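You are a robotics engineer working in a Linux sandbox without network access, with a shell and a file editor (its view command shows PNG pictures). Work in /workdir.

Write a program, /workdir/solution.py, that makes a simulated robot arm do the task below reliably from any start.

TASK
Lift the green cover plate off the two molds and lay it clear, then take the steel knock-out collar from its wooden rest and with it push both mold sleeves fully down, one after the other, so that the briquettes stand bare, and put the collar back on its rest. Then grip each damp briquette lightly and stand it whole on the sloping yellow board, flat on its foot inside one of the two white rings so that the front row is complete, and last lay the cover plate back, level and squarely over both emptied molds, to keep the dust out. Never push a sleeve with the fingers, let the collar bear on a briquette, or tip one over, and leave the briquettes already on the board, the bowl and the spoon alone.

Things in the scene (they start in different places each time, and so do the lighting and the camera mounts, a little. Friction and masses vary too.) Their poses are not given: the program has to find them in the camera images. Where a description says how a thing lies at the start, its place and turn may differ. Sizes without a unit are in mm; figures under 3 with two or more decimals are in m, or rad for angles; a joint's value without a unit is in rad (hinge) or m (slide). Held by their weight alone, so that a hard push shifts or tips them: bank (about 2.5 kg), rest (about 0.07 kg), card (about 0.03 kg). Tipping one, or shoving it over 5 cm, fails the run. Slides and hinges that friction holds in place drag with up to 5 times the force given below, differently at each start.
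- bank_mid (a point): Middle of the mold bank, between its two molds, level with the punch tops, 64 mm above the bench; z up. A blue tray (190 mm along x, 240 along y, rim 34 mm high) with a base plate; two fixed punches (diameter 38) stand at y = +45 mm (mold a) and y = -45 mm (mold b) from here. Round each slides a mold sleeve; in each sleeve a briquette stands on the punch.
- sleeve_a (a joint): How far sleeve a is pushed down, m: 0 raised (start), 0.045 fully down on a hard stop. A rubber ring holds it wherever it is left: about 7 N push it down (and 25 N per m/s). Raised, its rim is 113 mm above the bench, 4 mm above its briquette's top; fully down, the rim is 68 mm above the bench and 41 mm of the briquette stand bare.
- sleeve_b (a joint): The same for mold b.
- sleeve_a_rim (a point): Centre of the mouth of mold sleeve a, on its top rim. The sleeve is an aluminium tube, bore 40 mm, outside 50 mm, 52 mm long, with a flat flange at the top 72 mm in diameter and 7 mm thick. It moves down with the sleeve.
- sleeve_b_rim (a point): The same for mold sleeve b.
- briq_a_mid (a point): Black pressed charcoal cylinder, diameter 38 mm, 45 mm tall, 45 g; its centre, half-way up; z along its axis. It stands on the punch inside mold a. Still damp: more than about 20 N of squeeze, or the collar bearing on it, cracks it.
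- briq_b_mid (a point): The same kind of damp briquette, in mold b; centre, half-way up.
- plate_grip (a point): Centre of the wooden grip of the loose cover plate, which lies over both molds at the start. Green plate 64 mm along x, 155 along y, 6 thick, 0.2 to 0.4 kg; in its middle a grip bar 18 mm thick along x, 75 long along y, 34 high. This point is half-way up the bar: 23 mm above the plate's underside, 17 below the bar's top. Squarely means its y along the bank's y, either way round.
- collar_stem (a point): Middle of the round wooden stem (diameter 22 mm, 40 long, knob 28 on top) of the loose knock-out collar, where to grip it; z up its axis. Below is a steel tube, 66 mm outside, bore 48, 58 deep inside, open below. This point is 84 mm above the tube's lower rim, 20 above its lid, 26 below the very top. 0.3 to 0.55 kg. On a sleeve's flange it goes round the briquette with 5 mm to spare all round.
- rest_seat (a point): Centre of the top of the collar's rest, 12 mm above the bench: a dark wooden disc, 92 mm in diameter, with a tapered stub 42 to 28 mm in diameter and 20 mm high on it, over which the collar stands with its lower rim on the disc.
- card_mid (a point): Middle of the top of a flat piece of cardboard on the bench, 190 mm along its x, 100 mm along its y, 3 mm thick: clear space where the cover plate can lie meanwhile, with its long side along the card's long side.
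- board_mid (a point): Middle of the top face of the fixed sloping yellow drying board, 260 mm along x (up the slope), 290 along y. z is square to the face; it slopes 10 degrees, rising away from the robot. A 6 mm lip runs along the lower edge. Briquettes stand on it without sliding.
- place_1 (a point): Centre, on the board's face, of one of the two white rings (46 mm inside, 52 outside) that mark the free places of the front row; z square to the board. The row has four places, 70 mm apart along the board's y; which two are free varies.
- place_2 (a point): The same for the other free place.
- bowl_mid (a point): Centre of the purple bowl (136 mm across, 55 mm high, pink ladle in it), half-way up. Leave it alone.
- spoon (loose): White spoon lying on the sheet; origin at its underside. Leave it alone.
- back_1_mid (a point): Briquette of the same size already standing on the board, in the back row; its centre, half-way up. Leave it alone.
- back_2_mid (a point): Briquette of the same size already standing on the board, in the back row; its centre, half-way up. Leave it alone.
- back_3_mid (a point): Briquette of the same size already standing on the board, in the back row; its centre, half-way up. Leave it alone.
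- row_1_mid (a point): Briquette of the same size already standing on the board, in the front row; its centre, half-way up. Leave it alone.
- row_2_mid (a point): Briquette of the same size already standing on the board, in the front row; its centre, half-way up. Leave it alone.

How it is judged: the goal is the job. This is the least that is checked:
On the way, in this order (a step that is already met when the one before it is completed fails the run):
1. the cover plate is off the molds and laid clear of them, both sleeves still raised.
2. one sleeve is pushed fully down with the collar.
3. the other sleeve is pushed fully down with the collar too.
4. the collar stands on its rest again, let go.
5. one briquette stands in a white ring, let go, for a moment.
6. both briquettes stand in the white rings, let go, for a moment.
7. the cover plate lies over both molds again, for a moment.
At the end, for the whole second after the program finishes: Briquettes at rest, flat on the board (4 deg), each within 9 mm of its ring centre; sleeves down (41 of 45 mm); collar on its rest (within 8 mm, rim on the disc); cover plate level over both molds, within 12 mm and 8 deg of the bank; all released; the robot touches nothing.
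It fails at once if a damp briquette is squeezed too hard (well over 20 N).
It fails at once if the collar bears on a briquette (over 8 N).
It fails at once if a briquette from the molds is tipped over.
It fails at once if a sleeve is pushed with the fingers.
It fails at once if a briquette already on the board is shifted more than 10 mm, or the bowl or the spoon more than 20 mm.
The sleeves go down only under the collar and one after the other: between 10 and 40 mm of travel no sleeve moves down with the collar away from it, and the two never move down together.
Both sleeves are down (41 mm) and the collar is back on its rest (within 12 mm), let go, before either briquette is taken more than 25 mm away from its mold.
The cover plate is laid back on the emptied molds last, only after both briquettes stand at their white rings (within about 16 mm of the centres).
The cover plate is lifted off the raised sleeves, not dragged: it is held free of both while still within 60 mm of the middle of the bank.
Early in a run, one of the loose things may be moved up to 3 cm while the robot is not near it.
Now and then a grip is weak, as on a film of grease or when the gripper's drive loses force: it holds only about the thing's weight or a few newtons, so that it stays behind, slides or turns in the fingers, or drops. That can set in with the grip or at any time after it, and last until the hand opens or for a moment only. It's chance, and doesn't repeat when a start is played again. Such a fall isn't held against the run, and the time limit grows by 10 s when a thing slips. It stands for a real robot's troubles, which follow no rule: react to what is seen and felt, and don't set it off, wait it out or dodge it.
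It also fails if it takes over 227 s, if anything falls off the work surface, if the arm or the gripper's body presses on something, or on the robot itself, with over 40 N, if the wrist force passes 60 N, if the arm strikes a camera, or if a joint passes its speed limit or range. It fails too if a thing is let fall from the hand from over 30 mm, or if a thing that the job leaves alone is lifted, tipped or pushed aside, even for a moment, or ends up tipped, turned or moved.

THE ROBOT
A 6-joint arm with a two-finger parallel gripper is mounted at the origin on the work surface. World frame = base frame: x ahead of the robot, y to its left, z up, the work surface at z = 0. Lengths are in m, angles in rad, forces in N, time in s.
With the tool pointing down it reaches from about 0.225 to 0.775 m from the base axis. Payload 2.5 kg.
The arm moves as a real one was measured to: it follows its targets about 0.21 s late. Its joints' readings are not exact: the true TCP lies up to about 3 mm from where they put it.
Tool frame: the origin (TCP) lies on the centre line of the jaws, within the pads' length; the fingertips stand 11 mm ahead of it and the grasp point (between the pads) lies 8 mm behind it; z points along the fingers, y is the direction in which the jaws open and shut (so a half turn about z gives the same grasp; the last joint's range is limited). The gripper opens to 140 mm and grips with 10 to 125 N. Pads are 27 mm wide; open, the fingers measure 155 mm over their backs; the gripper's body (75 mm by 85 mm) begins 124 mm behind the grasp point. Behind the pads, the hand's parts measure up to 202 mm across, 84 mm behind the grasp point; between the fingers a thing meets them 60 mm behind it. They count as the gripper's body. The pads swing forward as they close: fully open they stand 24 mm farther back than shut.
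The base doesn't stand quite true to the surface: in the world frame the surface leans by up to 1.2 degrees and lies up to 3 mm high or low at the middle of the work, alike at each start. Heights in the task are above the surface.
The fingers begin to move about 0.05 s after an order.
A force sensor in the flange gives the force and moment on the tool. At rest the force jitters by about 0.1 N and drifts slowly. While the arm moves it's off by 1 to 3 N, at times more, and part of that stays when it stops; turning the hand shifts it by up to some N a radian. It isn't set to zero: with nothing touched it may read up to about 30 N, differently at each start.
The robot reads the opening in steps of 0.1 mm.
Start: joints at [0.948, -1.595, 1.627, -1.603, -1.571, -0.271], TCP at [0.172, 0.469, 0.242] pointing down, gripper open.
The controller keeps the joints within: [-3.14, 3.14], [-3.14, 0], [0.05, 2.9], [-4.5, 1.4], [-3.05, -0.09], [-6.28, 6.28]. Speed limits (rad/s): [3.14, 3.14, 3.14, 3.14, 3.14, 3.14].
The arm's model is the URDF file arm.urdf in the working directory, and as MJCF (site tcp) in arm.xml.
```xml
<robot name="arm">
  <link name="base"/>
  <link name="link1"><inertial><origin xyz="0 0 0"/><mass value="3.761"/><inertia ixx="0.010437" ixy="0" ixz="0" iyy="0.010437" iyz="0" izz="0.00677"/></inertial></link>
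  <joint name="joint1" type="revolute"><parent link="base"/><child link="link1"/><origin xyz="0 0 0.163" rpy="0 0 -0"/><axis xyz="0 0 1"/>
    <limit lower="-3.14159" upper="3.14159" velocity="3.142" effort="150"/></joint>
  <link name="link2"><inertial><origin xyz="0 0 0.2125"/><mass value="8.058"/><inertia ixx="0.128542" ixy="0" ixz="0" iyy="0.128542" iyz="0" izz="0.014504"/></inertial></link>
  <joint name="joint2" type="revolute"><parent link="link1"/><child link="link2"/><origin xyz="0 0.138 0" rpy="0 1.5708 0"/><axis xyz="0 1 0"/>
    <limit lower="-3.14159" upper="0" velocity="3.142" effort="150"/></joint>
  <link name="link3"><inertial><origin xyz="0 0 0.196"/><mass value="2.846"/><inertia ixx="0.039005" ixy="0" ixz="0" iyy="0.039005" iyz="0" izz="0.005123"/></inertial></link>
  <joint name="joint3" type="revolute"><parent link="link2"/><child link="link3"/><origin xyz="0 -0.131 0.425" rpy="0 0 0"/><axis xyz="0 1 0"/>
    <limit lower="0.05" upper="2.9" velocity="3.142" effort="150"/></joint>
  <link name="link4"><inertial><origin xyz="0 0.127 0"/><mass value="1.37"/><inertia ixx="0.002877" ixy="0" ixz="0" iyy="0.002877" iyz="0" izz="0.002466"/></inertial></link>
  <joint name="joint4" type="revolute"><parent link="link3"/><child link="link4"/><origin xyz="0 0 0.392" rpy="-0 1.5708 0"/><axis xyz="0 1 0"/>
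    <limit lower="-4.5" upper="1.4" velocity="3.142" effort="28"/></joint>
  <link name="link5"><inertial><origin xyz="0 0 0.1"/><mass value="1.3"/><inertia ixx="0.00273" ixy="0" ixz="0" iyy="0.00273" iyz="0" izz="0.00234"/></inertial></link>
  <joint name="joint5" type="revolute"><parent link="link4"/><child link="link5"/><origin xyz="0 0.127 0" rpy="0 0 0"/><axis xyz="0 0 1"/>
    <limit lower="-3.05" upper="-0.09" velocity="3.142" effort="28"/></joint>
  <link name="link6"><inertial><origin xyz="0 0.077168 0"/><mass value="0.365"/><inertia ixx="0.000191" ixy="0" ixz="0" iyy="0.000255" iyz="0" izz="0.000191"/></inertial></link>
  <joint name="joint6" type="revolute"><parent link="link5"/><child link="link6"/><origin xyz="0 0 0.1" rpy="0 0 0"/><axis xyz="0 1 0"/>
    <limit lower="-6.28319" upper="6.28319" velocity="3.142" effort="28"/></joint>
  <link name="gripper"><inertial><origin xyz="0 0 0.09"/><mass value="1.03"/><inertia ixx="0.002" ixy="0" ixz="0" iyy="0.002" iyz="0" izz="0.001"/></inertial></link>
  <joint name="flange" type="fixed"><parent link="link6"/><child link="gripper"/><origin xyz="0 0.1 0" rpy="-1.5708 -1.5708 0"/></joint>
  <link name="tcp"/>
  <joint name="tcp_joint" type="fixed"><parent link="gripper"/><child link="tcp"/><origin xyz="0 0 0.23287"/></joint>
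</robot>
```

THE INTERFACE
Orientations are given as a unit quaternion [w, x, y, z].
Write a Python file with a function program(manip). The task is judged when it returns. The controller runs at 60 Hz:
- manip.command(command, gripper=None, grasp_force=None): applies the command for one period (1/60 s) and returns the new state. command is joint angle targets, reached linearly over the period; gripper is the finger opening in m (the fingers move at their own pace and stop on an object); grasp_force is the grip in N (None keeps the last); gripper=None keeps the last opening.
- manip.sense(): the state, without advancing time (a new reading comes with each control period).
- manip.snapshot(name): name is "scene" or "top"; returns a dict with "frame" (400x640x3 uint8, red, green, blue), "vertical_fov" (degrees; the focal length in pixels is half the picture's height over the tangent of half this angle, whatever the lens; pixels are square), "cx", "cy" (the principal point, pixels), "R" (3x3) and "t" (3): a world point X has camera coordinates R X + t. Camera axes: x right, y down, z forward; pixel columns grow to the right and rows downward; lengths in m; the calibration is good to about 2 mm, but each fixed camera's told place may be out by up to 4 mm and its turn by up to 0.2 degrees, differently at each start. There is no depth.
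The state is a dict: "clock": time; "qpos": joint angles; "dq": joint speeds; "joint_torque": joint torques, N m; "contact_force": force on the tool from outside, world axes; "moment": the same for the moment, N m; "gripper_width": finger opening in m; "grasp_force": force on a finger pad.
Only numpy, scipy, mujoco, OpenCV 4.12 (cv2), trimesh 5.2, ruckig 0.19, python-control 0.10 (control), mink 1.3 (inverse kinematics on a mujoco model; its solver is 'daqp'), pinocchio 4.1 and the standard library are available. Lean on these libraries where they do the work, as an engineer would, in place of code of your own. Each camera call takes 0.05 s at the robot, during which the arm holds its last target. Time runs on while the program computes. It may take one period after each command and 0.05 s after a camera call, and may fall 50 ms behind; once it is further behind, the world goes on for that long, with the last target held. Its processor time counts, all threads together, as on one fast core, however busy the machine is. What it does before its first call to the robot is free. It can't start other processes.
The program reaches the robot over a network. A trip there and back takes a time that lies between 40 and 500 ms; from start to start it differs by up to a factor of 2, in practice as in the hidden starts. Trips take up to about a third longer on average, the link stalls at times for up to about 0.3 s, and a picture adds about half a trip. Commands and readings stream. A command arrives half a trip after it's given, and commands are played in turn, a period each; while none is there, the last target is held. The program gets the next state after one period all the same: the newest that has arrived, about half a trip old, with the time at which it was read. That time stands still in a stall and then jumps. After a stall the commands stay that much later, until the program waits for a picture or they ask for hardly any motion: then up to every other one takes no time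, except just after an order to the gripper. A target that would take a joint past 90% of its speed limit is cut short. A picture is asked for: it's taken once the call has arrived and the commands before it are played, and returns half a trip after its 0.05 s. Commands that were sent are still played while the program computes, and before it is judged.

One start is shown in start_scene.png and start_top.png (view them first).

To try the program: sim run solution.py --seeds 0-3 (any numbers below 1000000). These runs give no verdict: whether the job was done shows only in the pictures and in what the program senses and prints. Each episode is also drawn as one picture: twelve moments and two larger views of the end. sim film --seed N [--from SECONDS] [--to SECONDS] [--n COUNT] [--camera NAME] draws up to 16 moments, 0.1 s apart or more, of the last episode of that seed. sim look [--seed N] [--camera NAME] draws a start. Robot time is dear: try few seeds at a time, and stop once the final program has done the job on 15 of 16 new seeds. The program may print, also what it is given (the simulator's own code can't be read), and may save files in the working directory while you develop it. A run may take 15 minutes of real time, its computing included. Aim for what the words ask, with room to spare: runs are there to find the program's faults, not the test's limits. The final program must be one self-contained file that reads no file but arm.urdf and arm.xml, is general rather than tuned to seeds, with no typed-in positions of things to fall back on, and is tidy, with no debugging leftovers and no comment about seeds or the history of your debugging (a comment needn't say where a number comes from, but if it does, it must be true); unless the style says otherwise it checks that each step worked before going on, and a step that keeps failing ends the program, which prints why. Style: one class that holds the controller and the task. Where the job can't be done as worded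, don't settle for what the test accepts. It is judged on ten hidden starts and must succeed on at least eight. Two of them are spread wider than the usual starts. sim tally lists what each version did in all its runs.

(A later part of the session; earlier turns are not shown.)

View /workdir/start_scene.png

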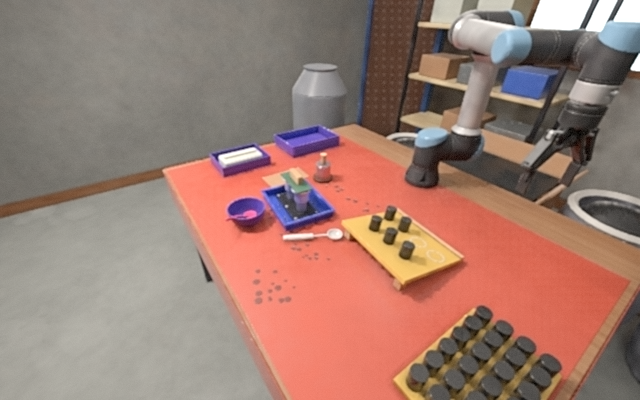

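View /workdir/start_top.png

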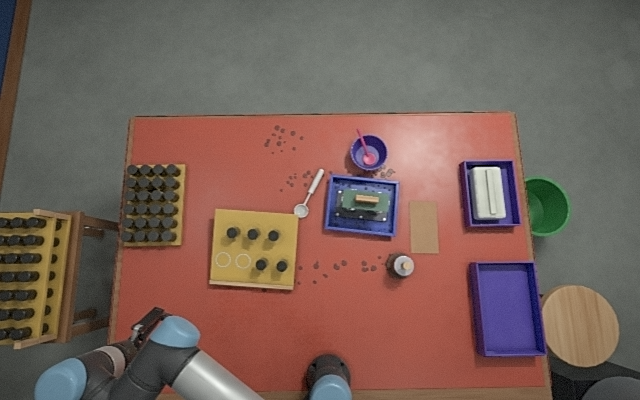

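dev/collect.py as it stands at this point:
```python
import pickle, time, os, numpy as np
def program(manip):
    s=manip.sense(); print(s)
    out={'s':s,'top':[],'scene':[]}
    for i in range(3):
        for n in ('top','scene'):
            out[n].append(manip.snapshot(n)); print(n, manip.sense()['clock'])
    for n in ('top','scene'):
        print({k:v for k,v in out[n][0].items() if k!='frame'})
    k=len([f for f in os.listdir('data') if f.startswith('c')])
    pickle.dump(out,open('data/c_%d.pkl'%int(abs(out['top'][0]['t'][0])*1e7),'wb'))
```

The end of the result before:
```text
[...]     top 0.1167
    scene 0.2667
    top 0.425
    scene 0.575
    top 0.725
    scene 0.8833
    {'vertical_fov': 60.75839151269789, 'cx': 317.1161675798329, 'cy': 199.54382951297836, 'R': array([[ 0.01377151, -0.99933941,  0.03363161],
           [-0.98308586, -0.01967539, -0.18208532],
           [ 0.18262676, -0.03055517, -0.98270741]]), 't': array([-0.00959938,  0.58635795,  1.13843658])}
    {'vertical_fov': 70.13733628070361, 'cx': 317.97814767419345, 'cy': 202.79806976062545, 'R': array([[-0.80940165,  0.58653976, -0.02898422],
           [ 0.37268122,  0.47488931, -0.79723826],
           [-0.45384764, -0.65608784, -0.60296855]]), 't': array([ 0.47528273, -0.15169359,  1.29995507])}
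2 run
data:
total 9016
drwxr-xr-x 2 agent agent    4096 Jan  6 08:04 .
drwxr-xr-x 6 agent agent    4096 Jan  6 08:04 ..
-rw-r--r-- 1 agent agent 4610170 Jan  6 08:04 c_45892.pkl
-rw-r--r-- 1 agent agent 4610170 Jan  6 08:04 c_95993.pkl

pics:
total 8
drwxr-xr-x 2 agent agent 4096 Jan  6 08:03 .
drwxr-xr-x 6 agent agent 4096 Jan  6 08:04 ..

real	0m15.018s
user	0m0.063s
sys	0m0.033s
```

```bash
cd /workdir; rm data/*; cat > dev/collect.py <<'E'
import pickle, time, os, numpy as np
def program(manip):
    s=manip.sense()
    out={'s':s,'top':[],'scene':[]}
    for i in range(4):
        for n in ('top','scene'):
            out[n].append(manip.snapshot(n))
    k=int(abs(out['top'][0]['t'][0])*1e7); print(k, manip.sense()['clock'])
    pickle.dump(out,open('data/c_%d.pkl'%k,'wb'))
E
sim run dev/collect.py --seeds 0-11 | tee data/log.txt | grep -v -e peaks -e printed; ls -R . | head -60
python3 - <<'E'
import re,os
t=open('data/log.txt').read()
for s,k in re.findall(r'seed (\d+):.*?printed:\s+(\d+)',t,re.S): os.rename(f'data/c_{k}.pkl',f'data/s{s}.pkl')
E
```

```text
seed 0: ran (2.47 s)
    45892 1.1333
seed 1: ran (2.52 s)
    95993 1.1833
seed 2: ran (3.0 s)
    382601 1.6417
seed 3: ran (2.64 s)
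    15117 1.3
seed 4: ran (2.66 s)
    173696 1.325
seed 5: ran (2.39 s)
    55001 1.0667
seed 6: ran (2.49 s)
    85286 1.1583
seed 7: ran (2.48 s)
    154128 1.15
seed 8: ran (2.83 s)
    33079 1.4833
seed 9: ran (2.55 s)
    152927 1.2167
seed 10: ran (2.79 s)
    578049 1.45
seed 11: ran (2.89 s)
    290162 1.5417
12 run
.:
arm.urdf
arm.xml
data
dev
pics
start_scene.png
start_top.png

./data:
c_15117.pkl
c_152927.pkl
c_154128.pkl
c_173696.pkl
c_290162.pkl
c_33079.pkl
c_382601.pkl
c_45892.pkl
c_55001.pkl
c_578049.pkl
c_85286.pkl
c_95993.pkl
log.txt

./dev:
collect.py

./pics:
```

```bash
cd /workdir; cat > dev/util.py <<'E'
import pickle, numpy as np, cv2
def load(s): return pickle.load(open(f'/workdir/data/s{s}.pkl','rb'))
def avg(d,n): return np.mean([x['frame'] for x in d[n]],0)
def save(p,im): cv2.imwrite(p,np.clip(im,0,255).astype(np.uint8)[...,::-1])
def up(im,k): return cv2.resize(im.astype(np.float32),None,fx=k,fy=k,interpolation=cv2.INTER_CUBIC)
E
cd dev; python3 - <<'E'
from util import *
d=load(0)
for n in ('top','scene'):
    f=np.array([x['frame'] for x in d[n]]).astype(float); print(f.std(0).mean(), [x['t'] for x in d[n]])
save('/tmp/a.png',up(avg(d,'top')[120:310,190:460],5))
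save('/tmp/b.png',up(avg(d,'scene')[130:300,210:480],5))
save('/tmp/c.png',np.vstack([np.hstack([up(avg(load(3*i+j),'top')[90:330,160:500],1.6) for j in range(3)]) for i in range(4)]))
save('/tmp/d.png',np.vstack([np.hstack([up(avg(load(3*i+j),'scene')[100:340,170:510],1.6) for j in range(3)]) for i in range(4)]))
E
```

View /tmp/a.png

View /tmp/b.png

View /tmp/c.png

View /tmp/d.png

```text
1.9494933599953435 [array([0.00458926, 0.58168553, 1.1576056 ]), array([0.00458926, 0.58168553, 1.1576056 ]), array([0.00458926, 0.58168553, 1.1576056 ]), array([0.00458926, 0.58168553, 1.1576056 ])]
1.3007185997367927 [array([ 0.44046981, -0.13601415,  1.31627732]), array([ 0.44046981, -0.13601415,  1.31627732]), array([ 0.44046981, -0.13601415,  1.31627732]), array([ 0.44046981, -0.13601415,  1.31627732])]
```

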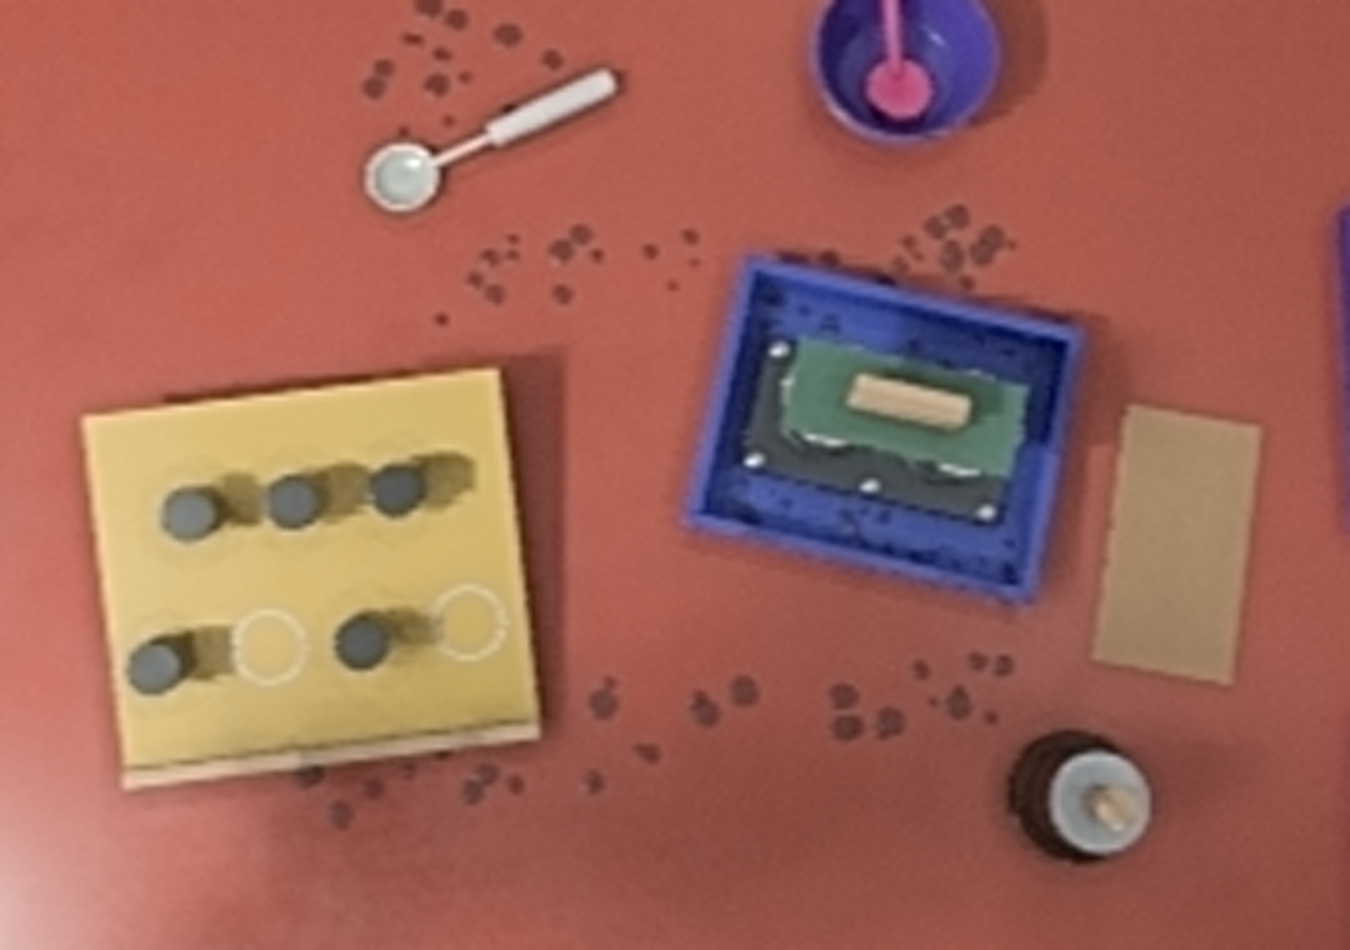

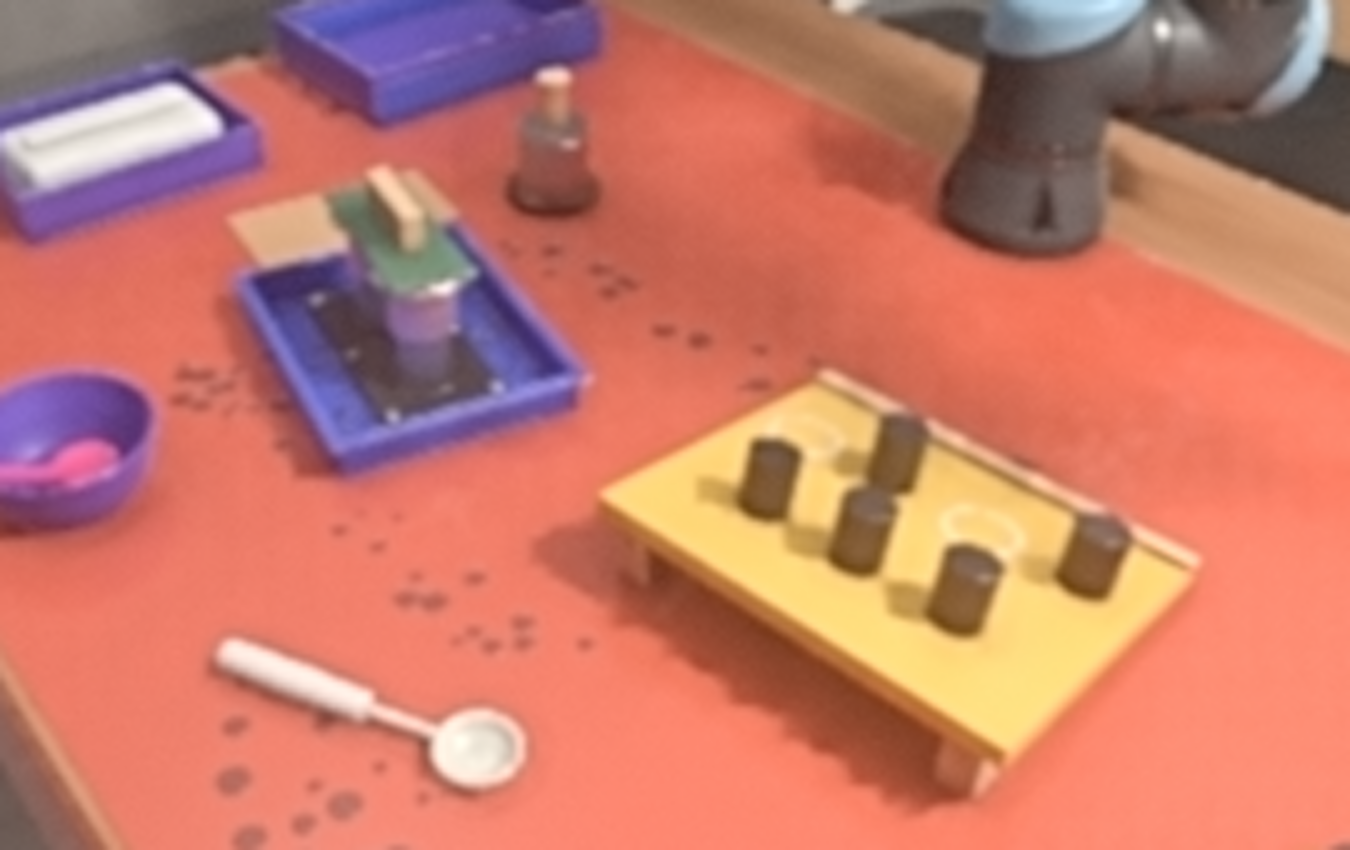

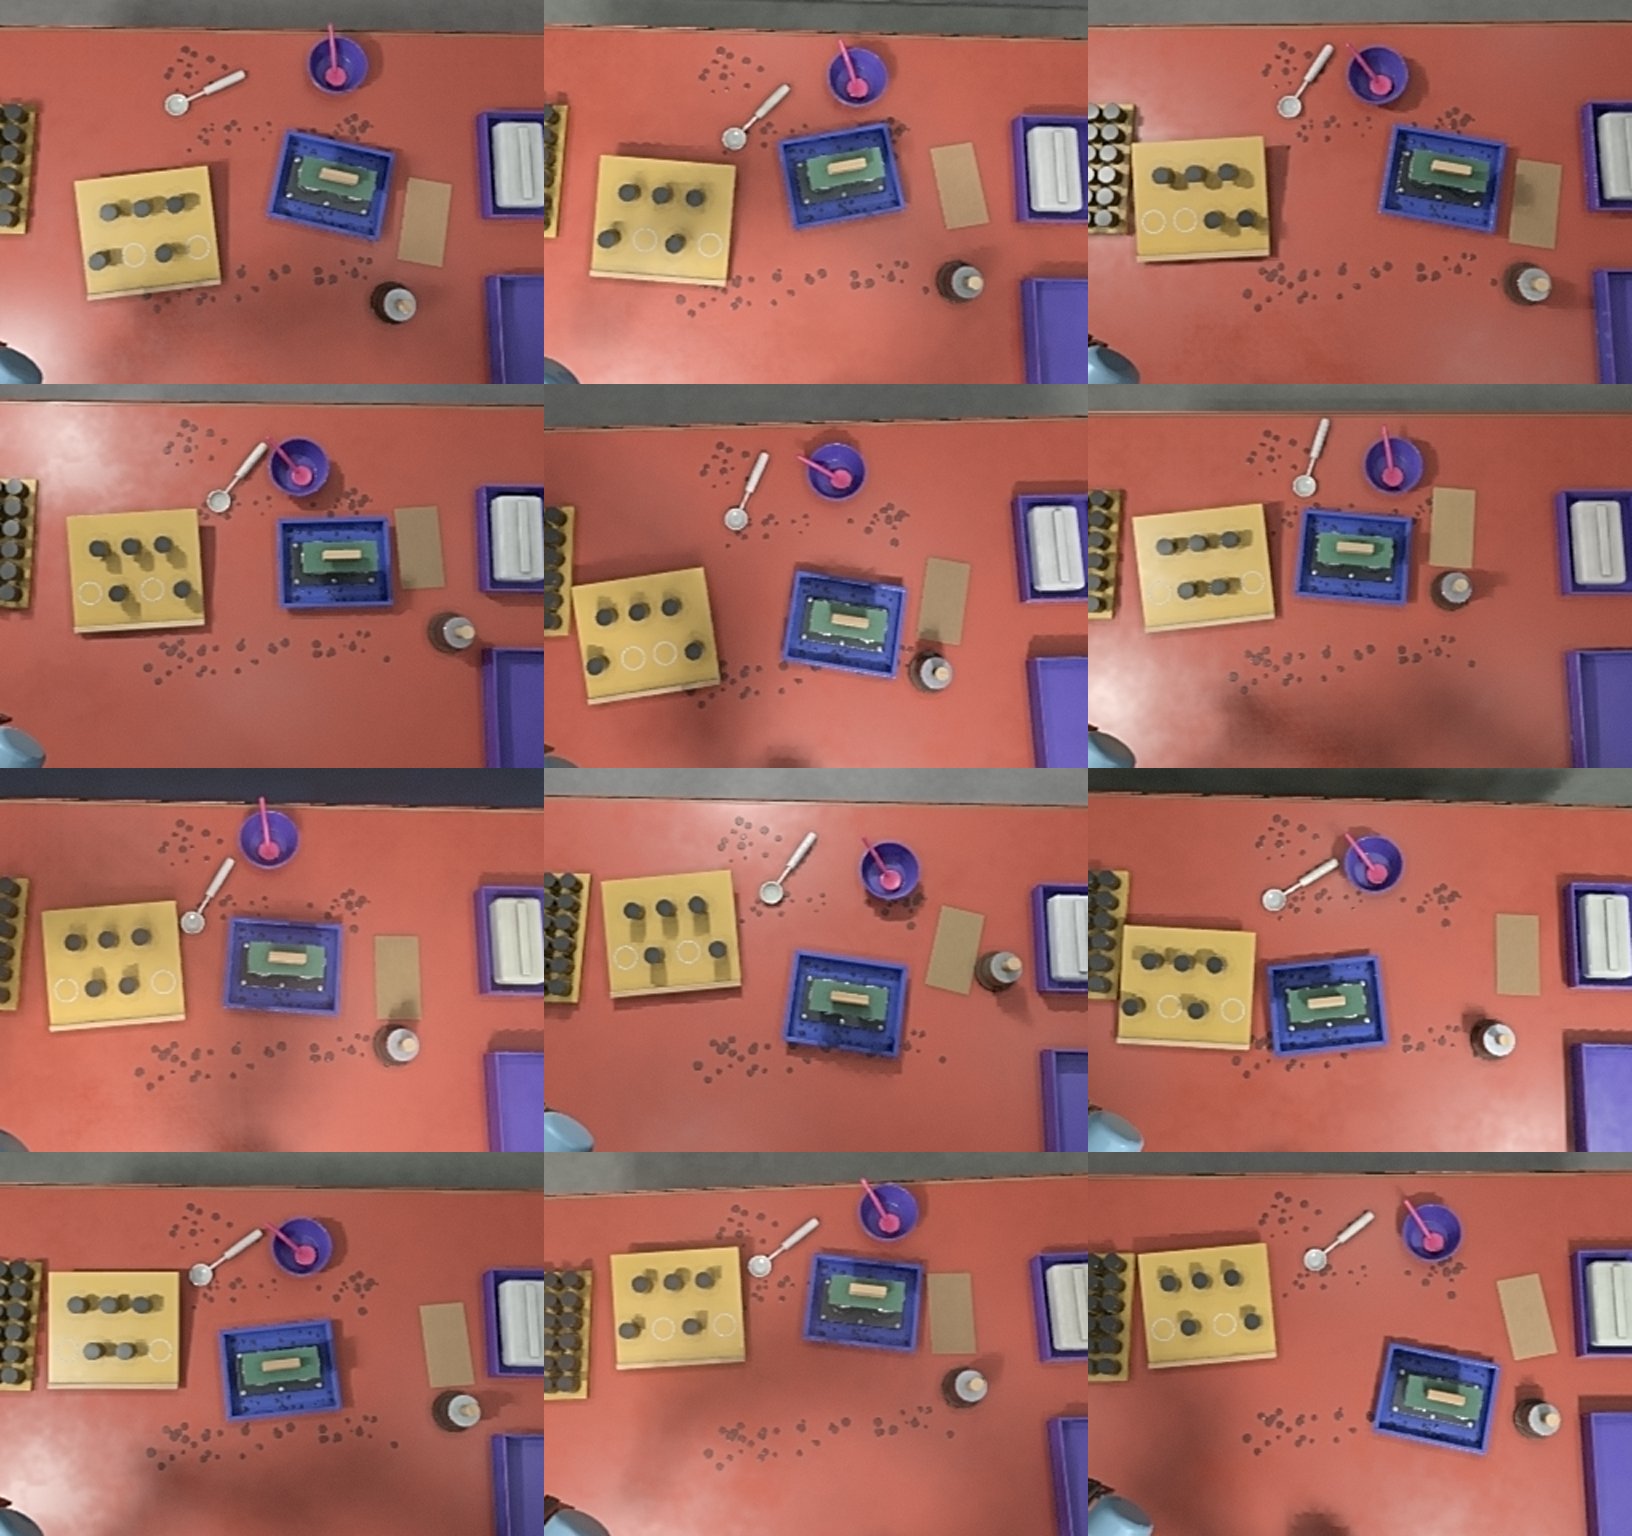

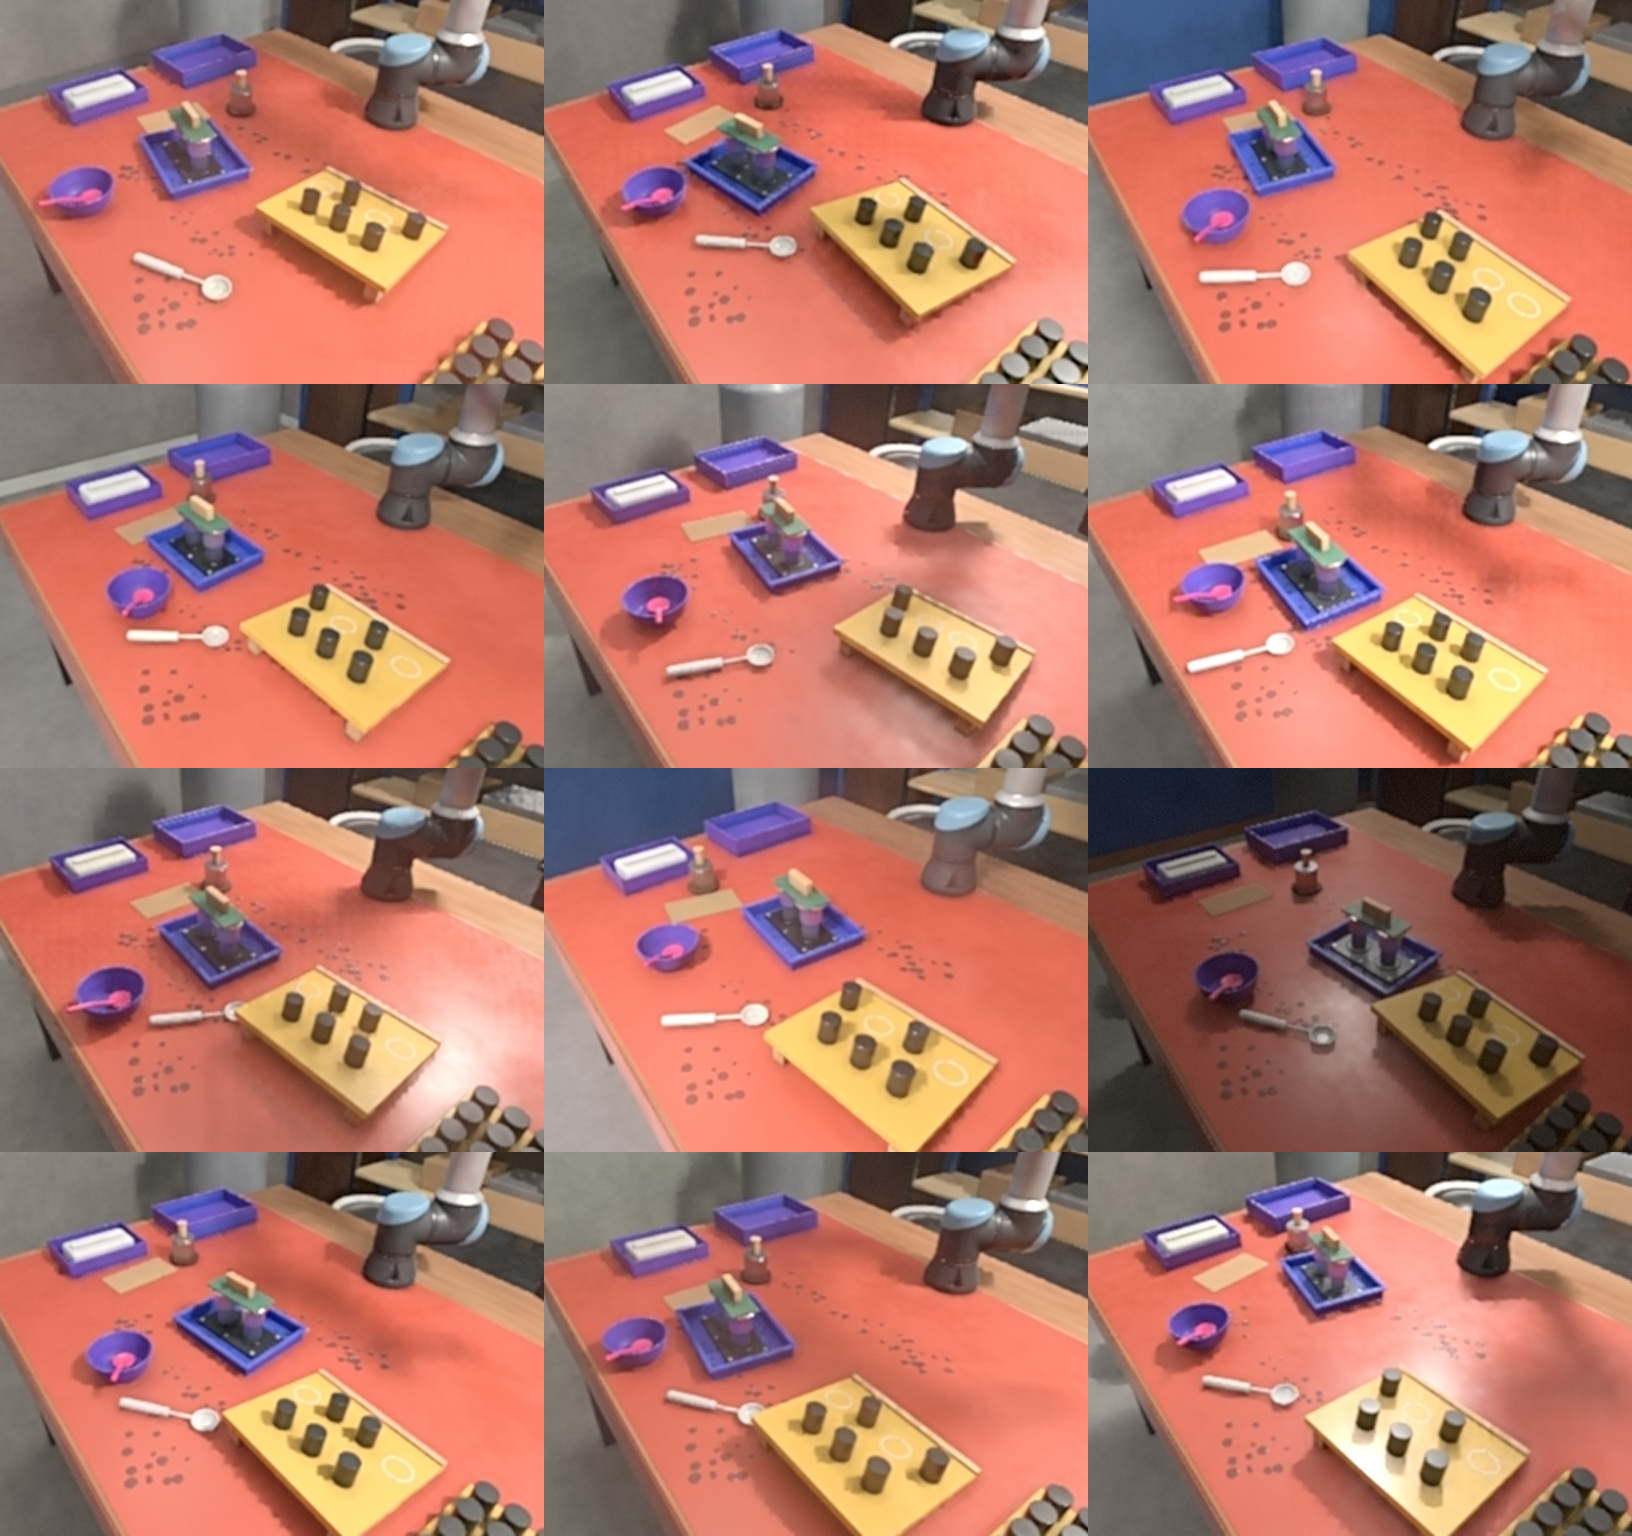

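```bash
cd /workdir/dev; python3 - <<'E'
from util import *
from scipy.ndimage import map_coordinates
def rect(d,n,h,x0,x1,y0,y1,res):
    c=d[n][0]; f=200/np.tan(np.radians(c['vertical_fov']/2))
    X,Y=np.meshgrid(np.arange(x1,x0,-res),np.arange(y1,y0,-res),indexing='ij')
    P=np.stack([X,Y,0*X+h],-1)@c['R'].T+c['t']
    u=f*P[...,0]/P[...,2]+c['cx']; v=f*P[...,1]/P[...,2]+c['cy']
    return cv2.remap(avg(d,n).astype(np.float32),u.astype(np.float32),v.astype(np.float32),cv2.INTER_CUBIC)
d=load(3)
save('/tmp/a.png',np.vstack([rect(d,n,0,-.15,1.0,-.9,.9,.0015) for n in('top','scene')]))
save('/tmp/b.png',np.vstack([up(avg(d,n),2) for n in('top','scene')]))
for s in range(12):
    d=load(s); print([np.round(-d[n][0]['R'].T@d[n][0]['t'],3) for n in('top','scene')])
E
```

View /tmp/a.png

```text
[array([0.367, 0.017, 1.242]), array([1.048, 0.626, 0.675])]
[array([0.369, 0.037, 1.226]), array([1.031, 0.646, 0.677])]
[array([0.365, 0.009, 1.225]), array([1.021, 0.651, 0.671])]
[array([0.394, 0.004, 1.258]), array([1.038, 0.651, 0.67 ])]
[array([0.383, 0.009, 1.25 ]), array([1.063, 0.64 , 0.665])]
[array([0.371, 0.017, 1.257]), array([1.059, 0.644, 0.672])]
[array([0.364, 0.021, 1.223]), array([1.049, 0.652, 0.68 ])]
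[array([0.355, 0.017, 1.233]), array([1.022, 0.632, 0.652])]
[array([0.368, 0.032, 1.258]), array([1.046, 0.663, 0.669])]
[array([0.381, 0.011, 1.242]), array([1.02 , 0.645, 0.678])]
[array([0.364, 0.011, 1.246]), array([1.059, 0.637, 0.653])]
[array([0.382, 0.017, 1.262]), array([1.03 , 0.641, 0.685])]
```

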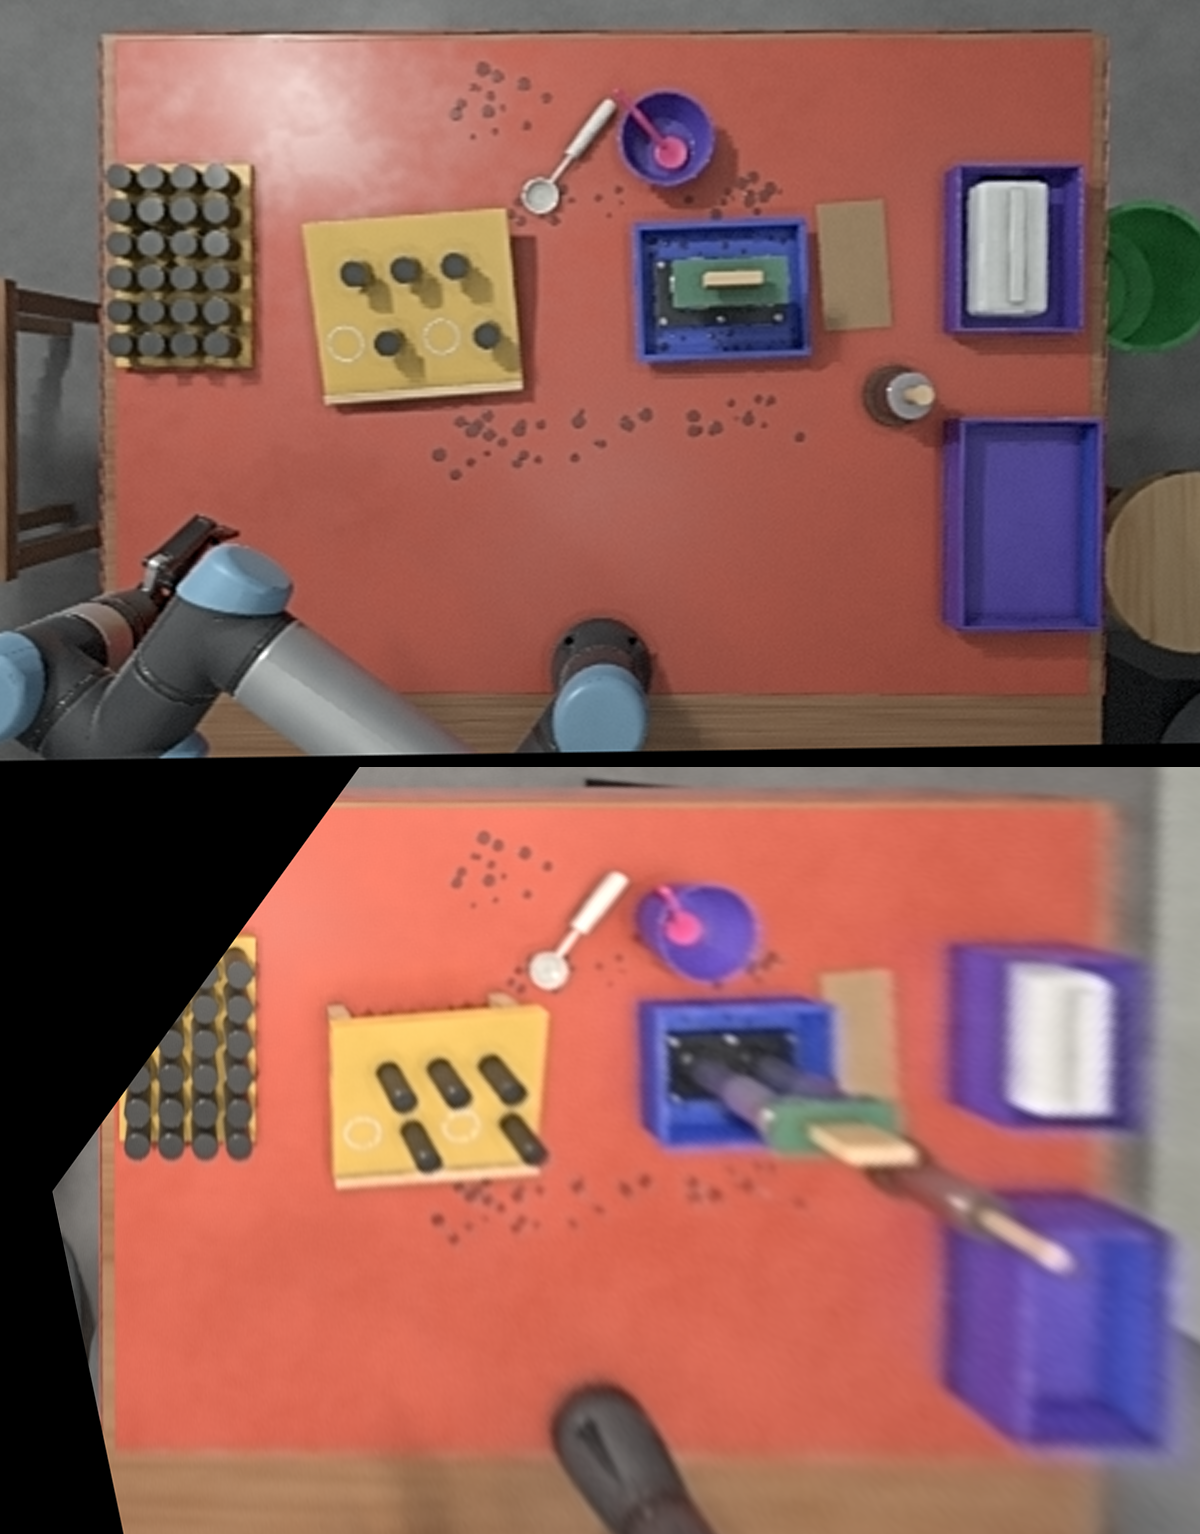

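```bash
cd /workdir/dev; python3 - <<'E'
from util import *
from scipy.ndimage import map_coordinates, gaussian_filter1d
from scipy.optimize import least_squares
def proj(c,P):
    f=200/np.tan(np.radians(c['vertical_fov']/2)); P=P@c['R'].T+c['t']
    return np.stack([f*P[...,0]/P[...,2]+c['cx'], f*P[...,1]/P[...,2]+c['cy']],-1)
np.set_printoptions(precision=1,suppress=True,linewidth=200)
# edges: (fixed axis, value, range list)
for n in ('top','scene'):
  for name,ax,val,rng in [('far',0,.945,np.arange(-.68,.7,.12)),('near',0,-.04,np.array([-.7,-.6,-.5,-.4,-.3,-.2,-.12,.1,.2])),('right',1,-.735,np.array([0,.03,.42,.46,.8,.85,.9])),('left',1,.73,np.array([.22,.3,.38,.8,.85,.9]))]:
    res=[]
    for s in range(12):
        d=load(s); im=avg(d,n); c=d[n][0]; ft=(im[...,0]-im[...,1])/(im.sum(-1)+10); row=[]
        for r in rng:
            o=np.arange(-.02,.02,.0005); a=np.arange(-.02,.02,.002)
            P=np.zeros((len(a),len(o),3)); P[...,ax]=val+o; P[...,1-ax]=r+a[:,None]
            uv=proj(c,P); p=map_coordinates(ft,[uv[...,1],uv[...,0]],order=1).mean(0)
            g=np.abs(gaussian_filter1d(p,5,order=1)); row.append(o[g.argmax()]*1e3)
        res.append(row)
    res=np.array(res); print(n,name,np.median(res,0),'sd',res.std(0))
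E
```

```text
top far [ 9.5 10.8  9.5  4.8  8.8  9.   8.8 10.8  9.8  6.3  5.8  9.8] sd [3.3 6.  6.6 8.  4.2 6.3 7.2 8.  7.  6.9 6.9 5.7]
top near [-4.5 -3.7 -3.  -2.2 -2.  -0.5 -1.2 -0.7 -0.5] sd [4.4 5.1 5.2 3.8 3.7 4.4 4.9 5.2 5.2]
top right [ 3.3  3.3  0.5 -0.5 -1.2 -1.7 -2.5] sd [6.4 6.3 3.6 5.2 3.3 3.4 3.3]
top left [-2.  -0.7 -1.2  0.3  0.5  0.5] sd [7.1 5.2 1.9 2.2 2.  2. ]
scene far [ 10.   -6.5  -6.5  -6.5  -6.2  -6.   -6.   -5.   -5.7  -6.  -20.  -20. ] sd [7.2 5.9 2.8 2.6 2.6 6.5 2.5 8.9 6.6 7.8 0.  0. ]
scene near [ 3.3  2.   6.3  9.   9.   7.8 11.3  9.8 10. ] sd [7.9 5.2 5.1 5.4 4.2 4.8 5.8 3.7 4.2]
scene right [ 14.5 -14.2  -0.7   1.8 -10.2 -11.2 -11. ] sd [1.1 7.8 7.3 6.2 4.7 4.8 4.3]
scene left [ -1.2  -0.7  -0.7 -20.  -20.  -20. ] sd [5.2 5.  5.1 0.  0.  0. ]
```

```bash
cd /workdir/dev; cat >> util.py <<'E'
def proj(c,P):
    f=200/np.tan(np.radians(c['vertical_fov']/2)); P=P@c['R'].T+c['t']
    return np.stack([f*P[...,0]/P[...,2]+c['cx'], f*P[...,1]/P[...,2]+c['cy']],-1)
np.set_printoptions(precision=1,suppress=True,linewidth=200)
E
python3 - <<'E'
from util import *
from scipy.ndimage import map_coordinates, gaussian_filter1d
for n in ('top','scene'):
  for name,ax,val,rng in [('far',0,.945,np.arange(-.68,.7 if n=='top' else .45,.08)),('near',0,-.04,np.array([-.7,-.6,-.5,-.4,-.3,-.2,-.12,.1,.2] if n=='top' else [-.5,-.4,-.3,.2,.3,.4,.5,.6])),('right',1,-.735,np.array([0,.03,.42,.46,.8,.85,.9])),('left',1,.73,np.array([.22,.3,.38,.8,.85,.9]))]:
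    res=[]
    for s in range(12):
        d=load(s); im=avg(d,n); c=d[n][0]; ft=(im[...,0]-im[...,1])/(im.sum(-1)+10); row=[]
        for r in rng:
            o=np.arange(-.04,.04,.0005); a=np.arange(-.03,.03,.002)
            P=np.zeros((len(a),len(o),3)); P[...,ax]=val+o; P[...,1-ax]=r+a[:,None]
            uv=proj(c,P); p=map_coordinates(ft,[uv[...,1],uv[...,0]],order=1).mean(0)
            p=(p-p.min())/(p.max()-p.min()); row.append(np.clip((p-.5)/.4,0,1).sum()*.5-40)
        row=np.array(row); pf=np.polyfit(rng,row,1); res.append(row-np.polyval(pf,rng))
        if name=='far' : print(pf,end='')
    res=np.array(res); print('\n',n,name,np.median(res,0),'sd',res.std(0))
E
```

```text
[ 0.1 -1.8][-2.1 -2.8][-1.3  1.7][ 0.8 -1.5][ 1.4 -7.7][ 0.7 -1.4][-3.2 -0.8][-3.6  0.7][2.  2.6][-1.2  2.2][-0.2 -6.6][-4.4 -3.7]
 top far [ 0.4 -0.  -0.8  0.4 -0.5  0.  -1.1  0.3  1.2  0.6  1.2  0.4  0.8  0.5 -0.9 -0.4 -0.6  0.1] sd [1.4 1.  1.5 1.9 1.7 1.  6.6 2.7 3.9 1.8 2.8 1.3 1.6 2.7 2.9 2.1 1.9 1.5]

 top near [ 0.7  0.6  0.2 -0.9 -0.  -1.  -0.   1.1 -0.4] sd [3.7 4.  7.4 5.7 5.7 5.6 2.4 3.  3.7]

 top right [-0.4 -1.  -1.1  3.3 -0.5 -0.5 -0.2] sd [0.8 1.3 1.5 1.6 0.3 0.5 0.5]

 top left [-0.8  0.3  0.5 -0.1 -0.  -0.2] sd [4.8 3.5 3.2 0.8 0.6 0.9]
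[ 1.8 -4.9][1.8 0.1][ -2.5 -10.2][-6.  -7.4][-4.2 -6.9][-1.  -4.5][-1.2 -4.7][ -1.7 -10.5][-0.6 -4.1][-1.6 -6.9][ 5.6 -6. ][-2.5 -5.2]
 scene far [ -1.   -1.3  -1.4  -0.9  -0.4  -0.4   0.1   1.1   1.5   2.6   4.6   5.1   6.3   5.8 -20.8] sd [1.4 0.7 0.7 0.6 0.5 0.8 0.8 1.  1.5 4.2 1.4 1.7 2.8 1.6 3.2]

 scene near [ 0.5 -0.2 -0.1  0.6 -0.  -0.4  0.1 -0.5] sd [1.8 2.  0.9 1.8 1.5 0.9 1.  0.7]

 scene right [-3.9  8.6 -2.2 -5.1  1.4  1.3  1.2] sd [3.4 4.5 2.  2.3 0.9 0.7 1. ]

 scene left [nan nan nan nan nan nan] sd [nan nan nan nan nan nan]
<stdin>:12: RuntimeWarning: invalid value encountered in divide
```

```bash
cd /workdir/dev; python3 - <<'E'
from util import *
rows=[]
for s in range(12):
    d=load(s); im=avg(d,'top'); 
    n=im/(im.sum(-1,keepdims=True)+1)
    uv=proj(d['top'][0],np.array([[.1,.1,0],[.85,-.1,0],[.3,0,0]])).astype(int)
    print(s,[im[v,u] for u,v in uv], avg(d,'scene').mean())
    if s in(0,2,6,7,8,9):
        c=im[140:300,180:470]; hsv=cv2.cvtColor((c/255).astype(np.float32),cv2.COLOR_RGB2HSV)
        h=hsv.copy(); h[...,0]=np.clip((h[...,0]+20)%360*3,0,340); h[...,2]=1; h[...,1]=np.clip(h[...,1]*2,0,1)
        rows.append(np.hstack([up(c,2.7),up(cv2.cvtColor(h,cv2.COLOR_HSV2RGB)*255,2.7)]))
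save('/tmp/a.png',np.vstack(rows[:3]));save('/tmp/b.png',np.vstack(rows[3:]))
im=avg(load(3),'top'); 
np.set_printoptions(precision=0)
print(im[190,405:445].T); print(im[195:215,372].T); print(im[180,195:215].T)
E
```

View /tmp/b.png

```text
0 [array([184.8, 105.5,  93.2]), array([168.2,  89.8,  77.8]), array([144.5,  78.8,  68.8])] 134.25705013020834
1 [array([222.5, 139.5, 126.5]), array([ 57.5,  44.8, 115.5]), array([216.5, 123.5, 107.8])] 129.99216536458334
2 [array([156.2,  79.2,  66.2]), array([ 80.5,  67. , 145. ]), array([174. ,  93.8,  80. ])] 127.70228450520834
3 [array([162.2,  89.8,  78.2]), array([40.8, 22.8, 78.8]), array([173., 103.,  92.])] 121.97671321614584
4 [array([126. ,  75.5,  68.2]), array([ 96.8,  81.2, 168. ]), array([201.5, 114.8, 101.2])] 131.368775390625
5 [array([166.2,  91. ,  77.8]), array([56.2, 35.8, 94.8]), array([168.8,  91.2,  77.8])] 141.3099755859375
6 [array([192.8, 120.5, 108.2]), array([119.2,  74.5, 122.8]), array([167.5,  96.2,  84. ])] 125.8411591796875
7 [array([172.2, 101.8,  91. ]), array([200.8, 123.8, 112.2]), array([172.8,  95.2,  82.5])] 129.55685286458333
8 [array([146.5,  81.5,  70.5]), array([169. , 114.2, 139.5]), array([201. , 112.8,  97.8])] 72.455923828125
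9 [array([180.2,  99.8,  85.8]), array([ 69.5,  56.5, 139.5]), array([151. ,  83. ,  71.2])] 130.06562239583334
10 [array([207.8, 126.5, 112.8]), array([179.2,  96. ,  82.8]), array([198.2, 113.5,  98.8])] 128.47364290364584
11 [array([112.8,  64.8,  57. ]), array([185.8, 111.8,  99.8]), array([201.8, 112. ,  96.5])] 125.85030729166667
[[ 90.  94.  88. 118. 151. 150. 146. 148. 147. 146. 148. 147. 147. 146. 148. 147. 146. 146. 146. 146. 147. 146. 146. 147. 146. 143. 145. 146. 150. 154. 150. 145. 158. 163. 165. 170. 166. 171. 168.
  168.]
 [ 52.  53.  48.  84. 122. 125. 123. 126. 125. 124. 125. 124. 124. 124. 125. 124. 124. 123. 124. 123. 124. 124. 124. 125. 124. 121. 122. 122. 122. 118. 105.  88.  93.  91.  90.  94.  90.  95.  92.
   93.]
 [ 60.  49.  37.  68. 102. 102.  98.  99.  98.  97.  98.  97.  97.  97.  98.  97.  97.  96.  96.  96.  97.  96.  96.  97.  97.  94.  95.  96.  97.  95.  85.  71.  78.  78.  78.  82.  78.  83.  80.
   81.]]
[[200. 196. 204. 194.  85.  46.  52.  55.  52.  62.  66.  75.  52.  23.  30.  34.  39.  38.  32.  28.]
 [186. 177. 186. 180.  78.  48.  63.  72.  72.  84.  86.  91.  64.  30.  34.  38.  42.  41.  36.  33.]
 [154. 144. 155. 153.  56.  31.  48.  59.  60.  72.  75.  82.  58.  28.  34.  38.  44.  46.  46.  52.]]
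[[199. 196. 196. 193. 189. 183. 187. 207. 214. 209. 205. 205. 205. 205. 204. 201. 204. 202. 204. 204.]
 [121. 118. 119. 117. 116. 116. 128. 159. 174. 174. 173. 175. 175. 175. 174. 172. 174. 173. 174. 174.]
 [109. 106. 106. 103.  99.  92.  94. 112. 116. 109. 104. 104. 104. 104. 103. 100. 102. 102. 103. 103.]]
```

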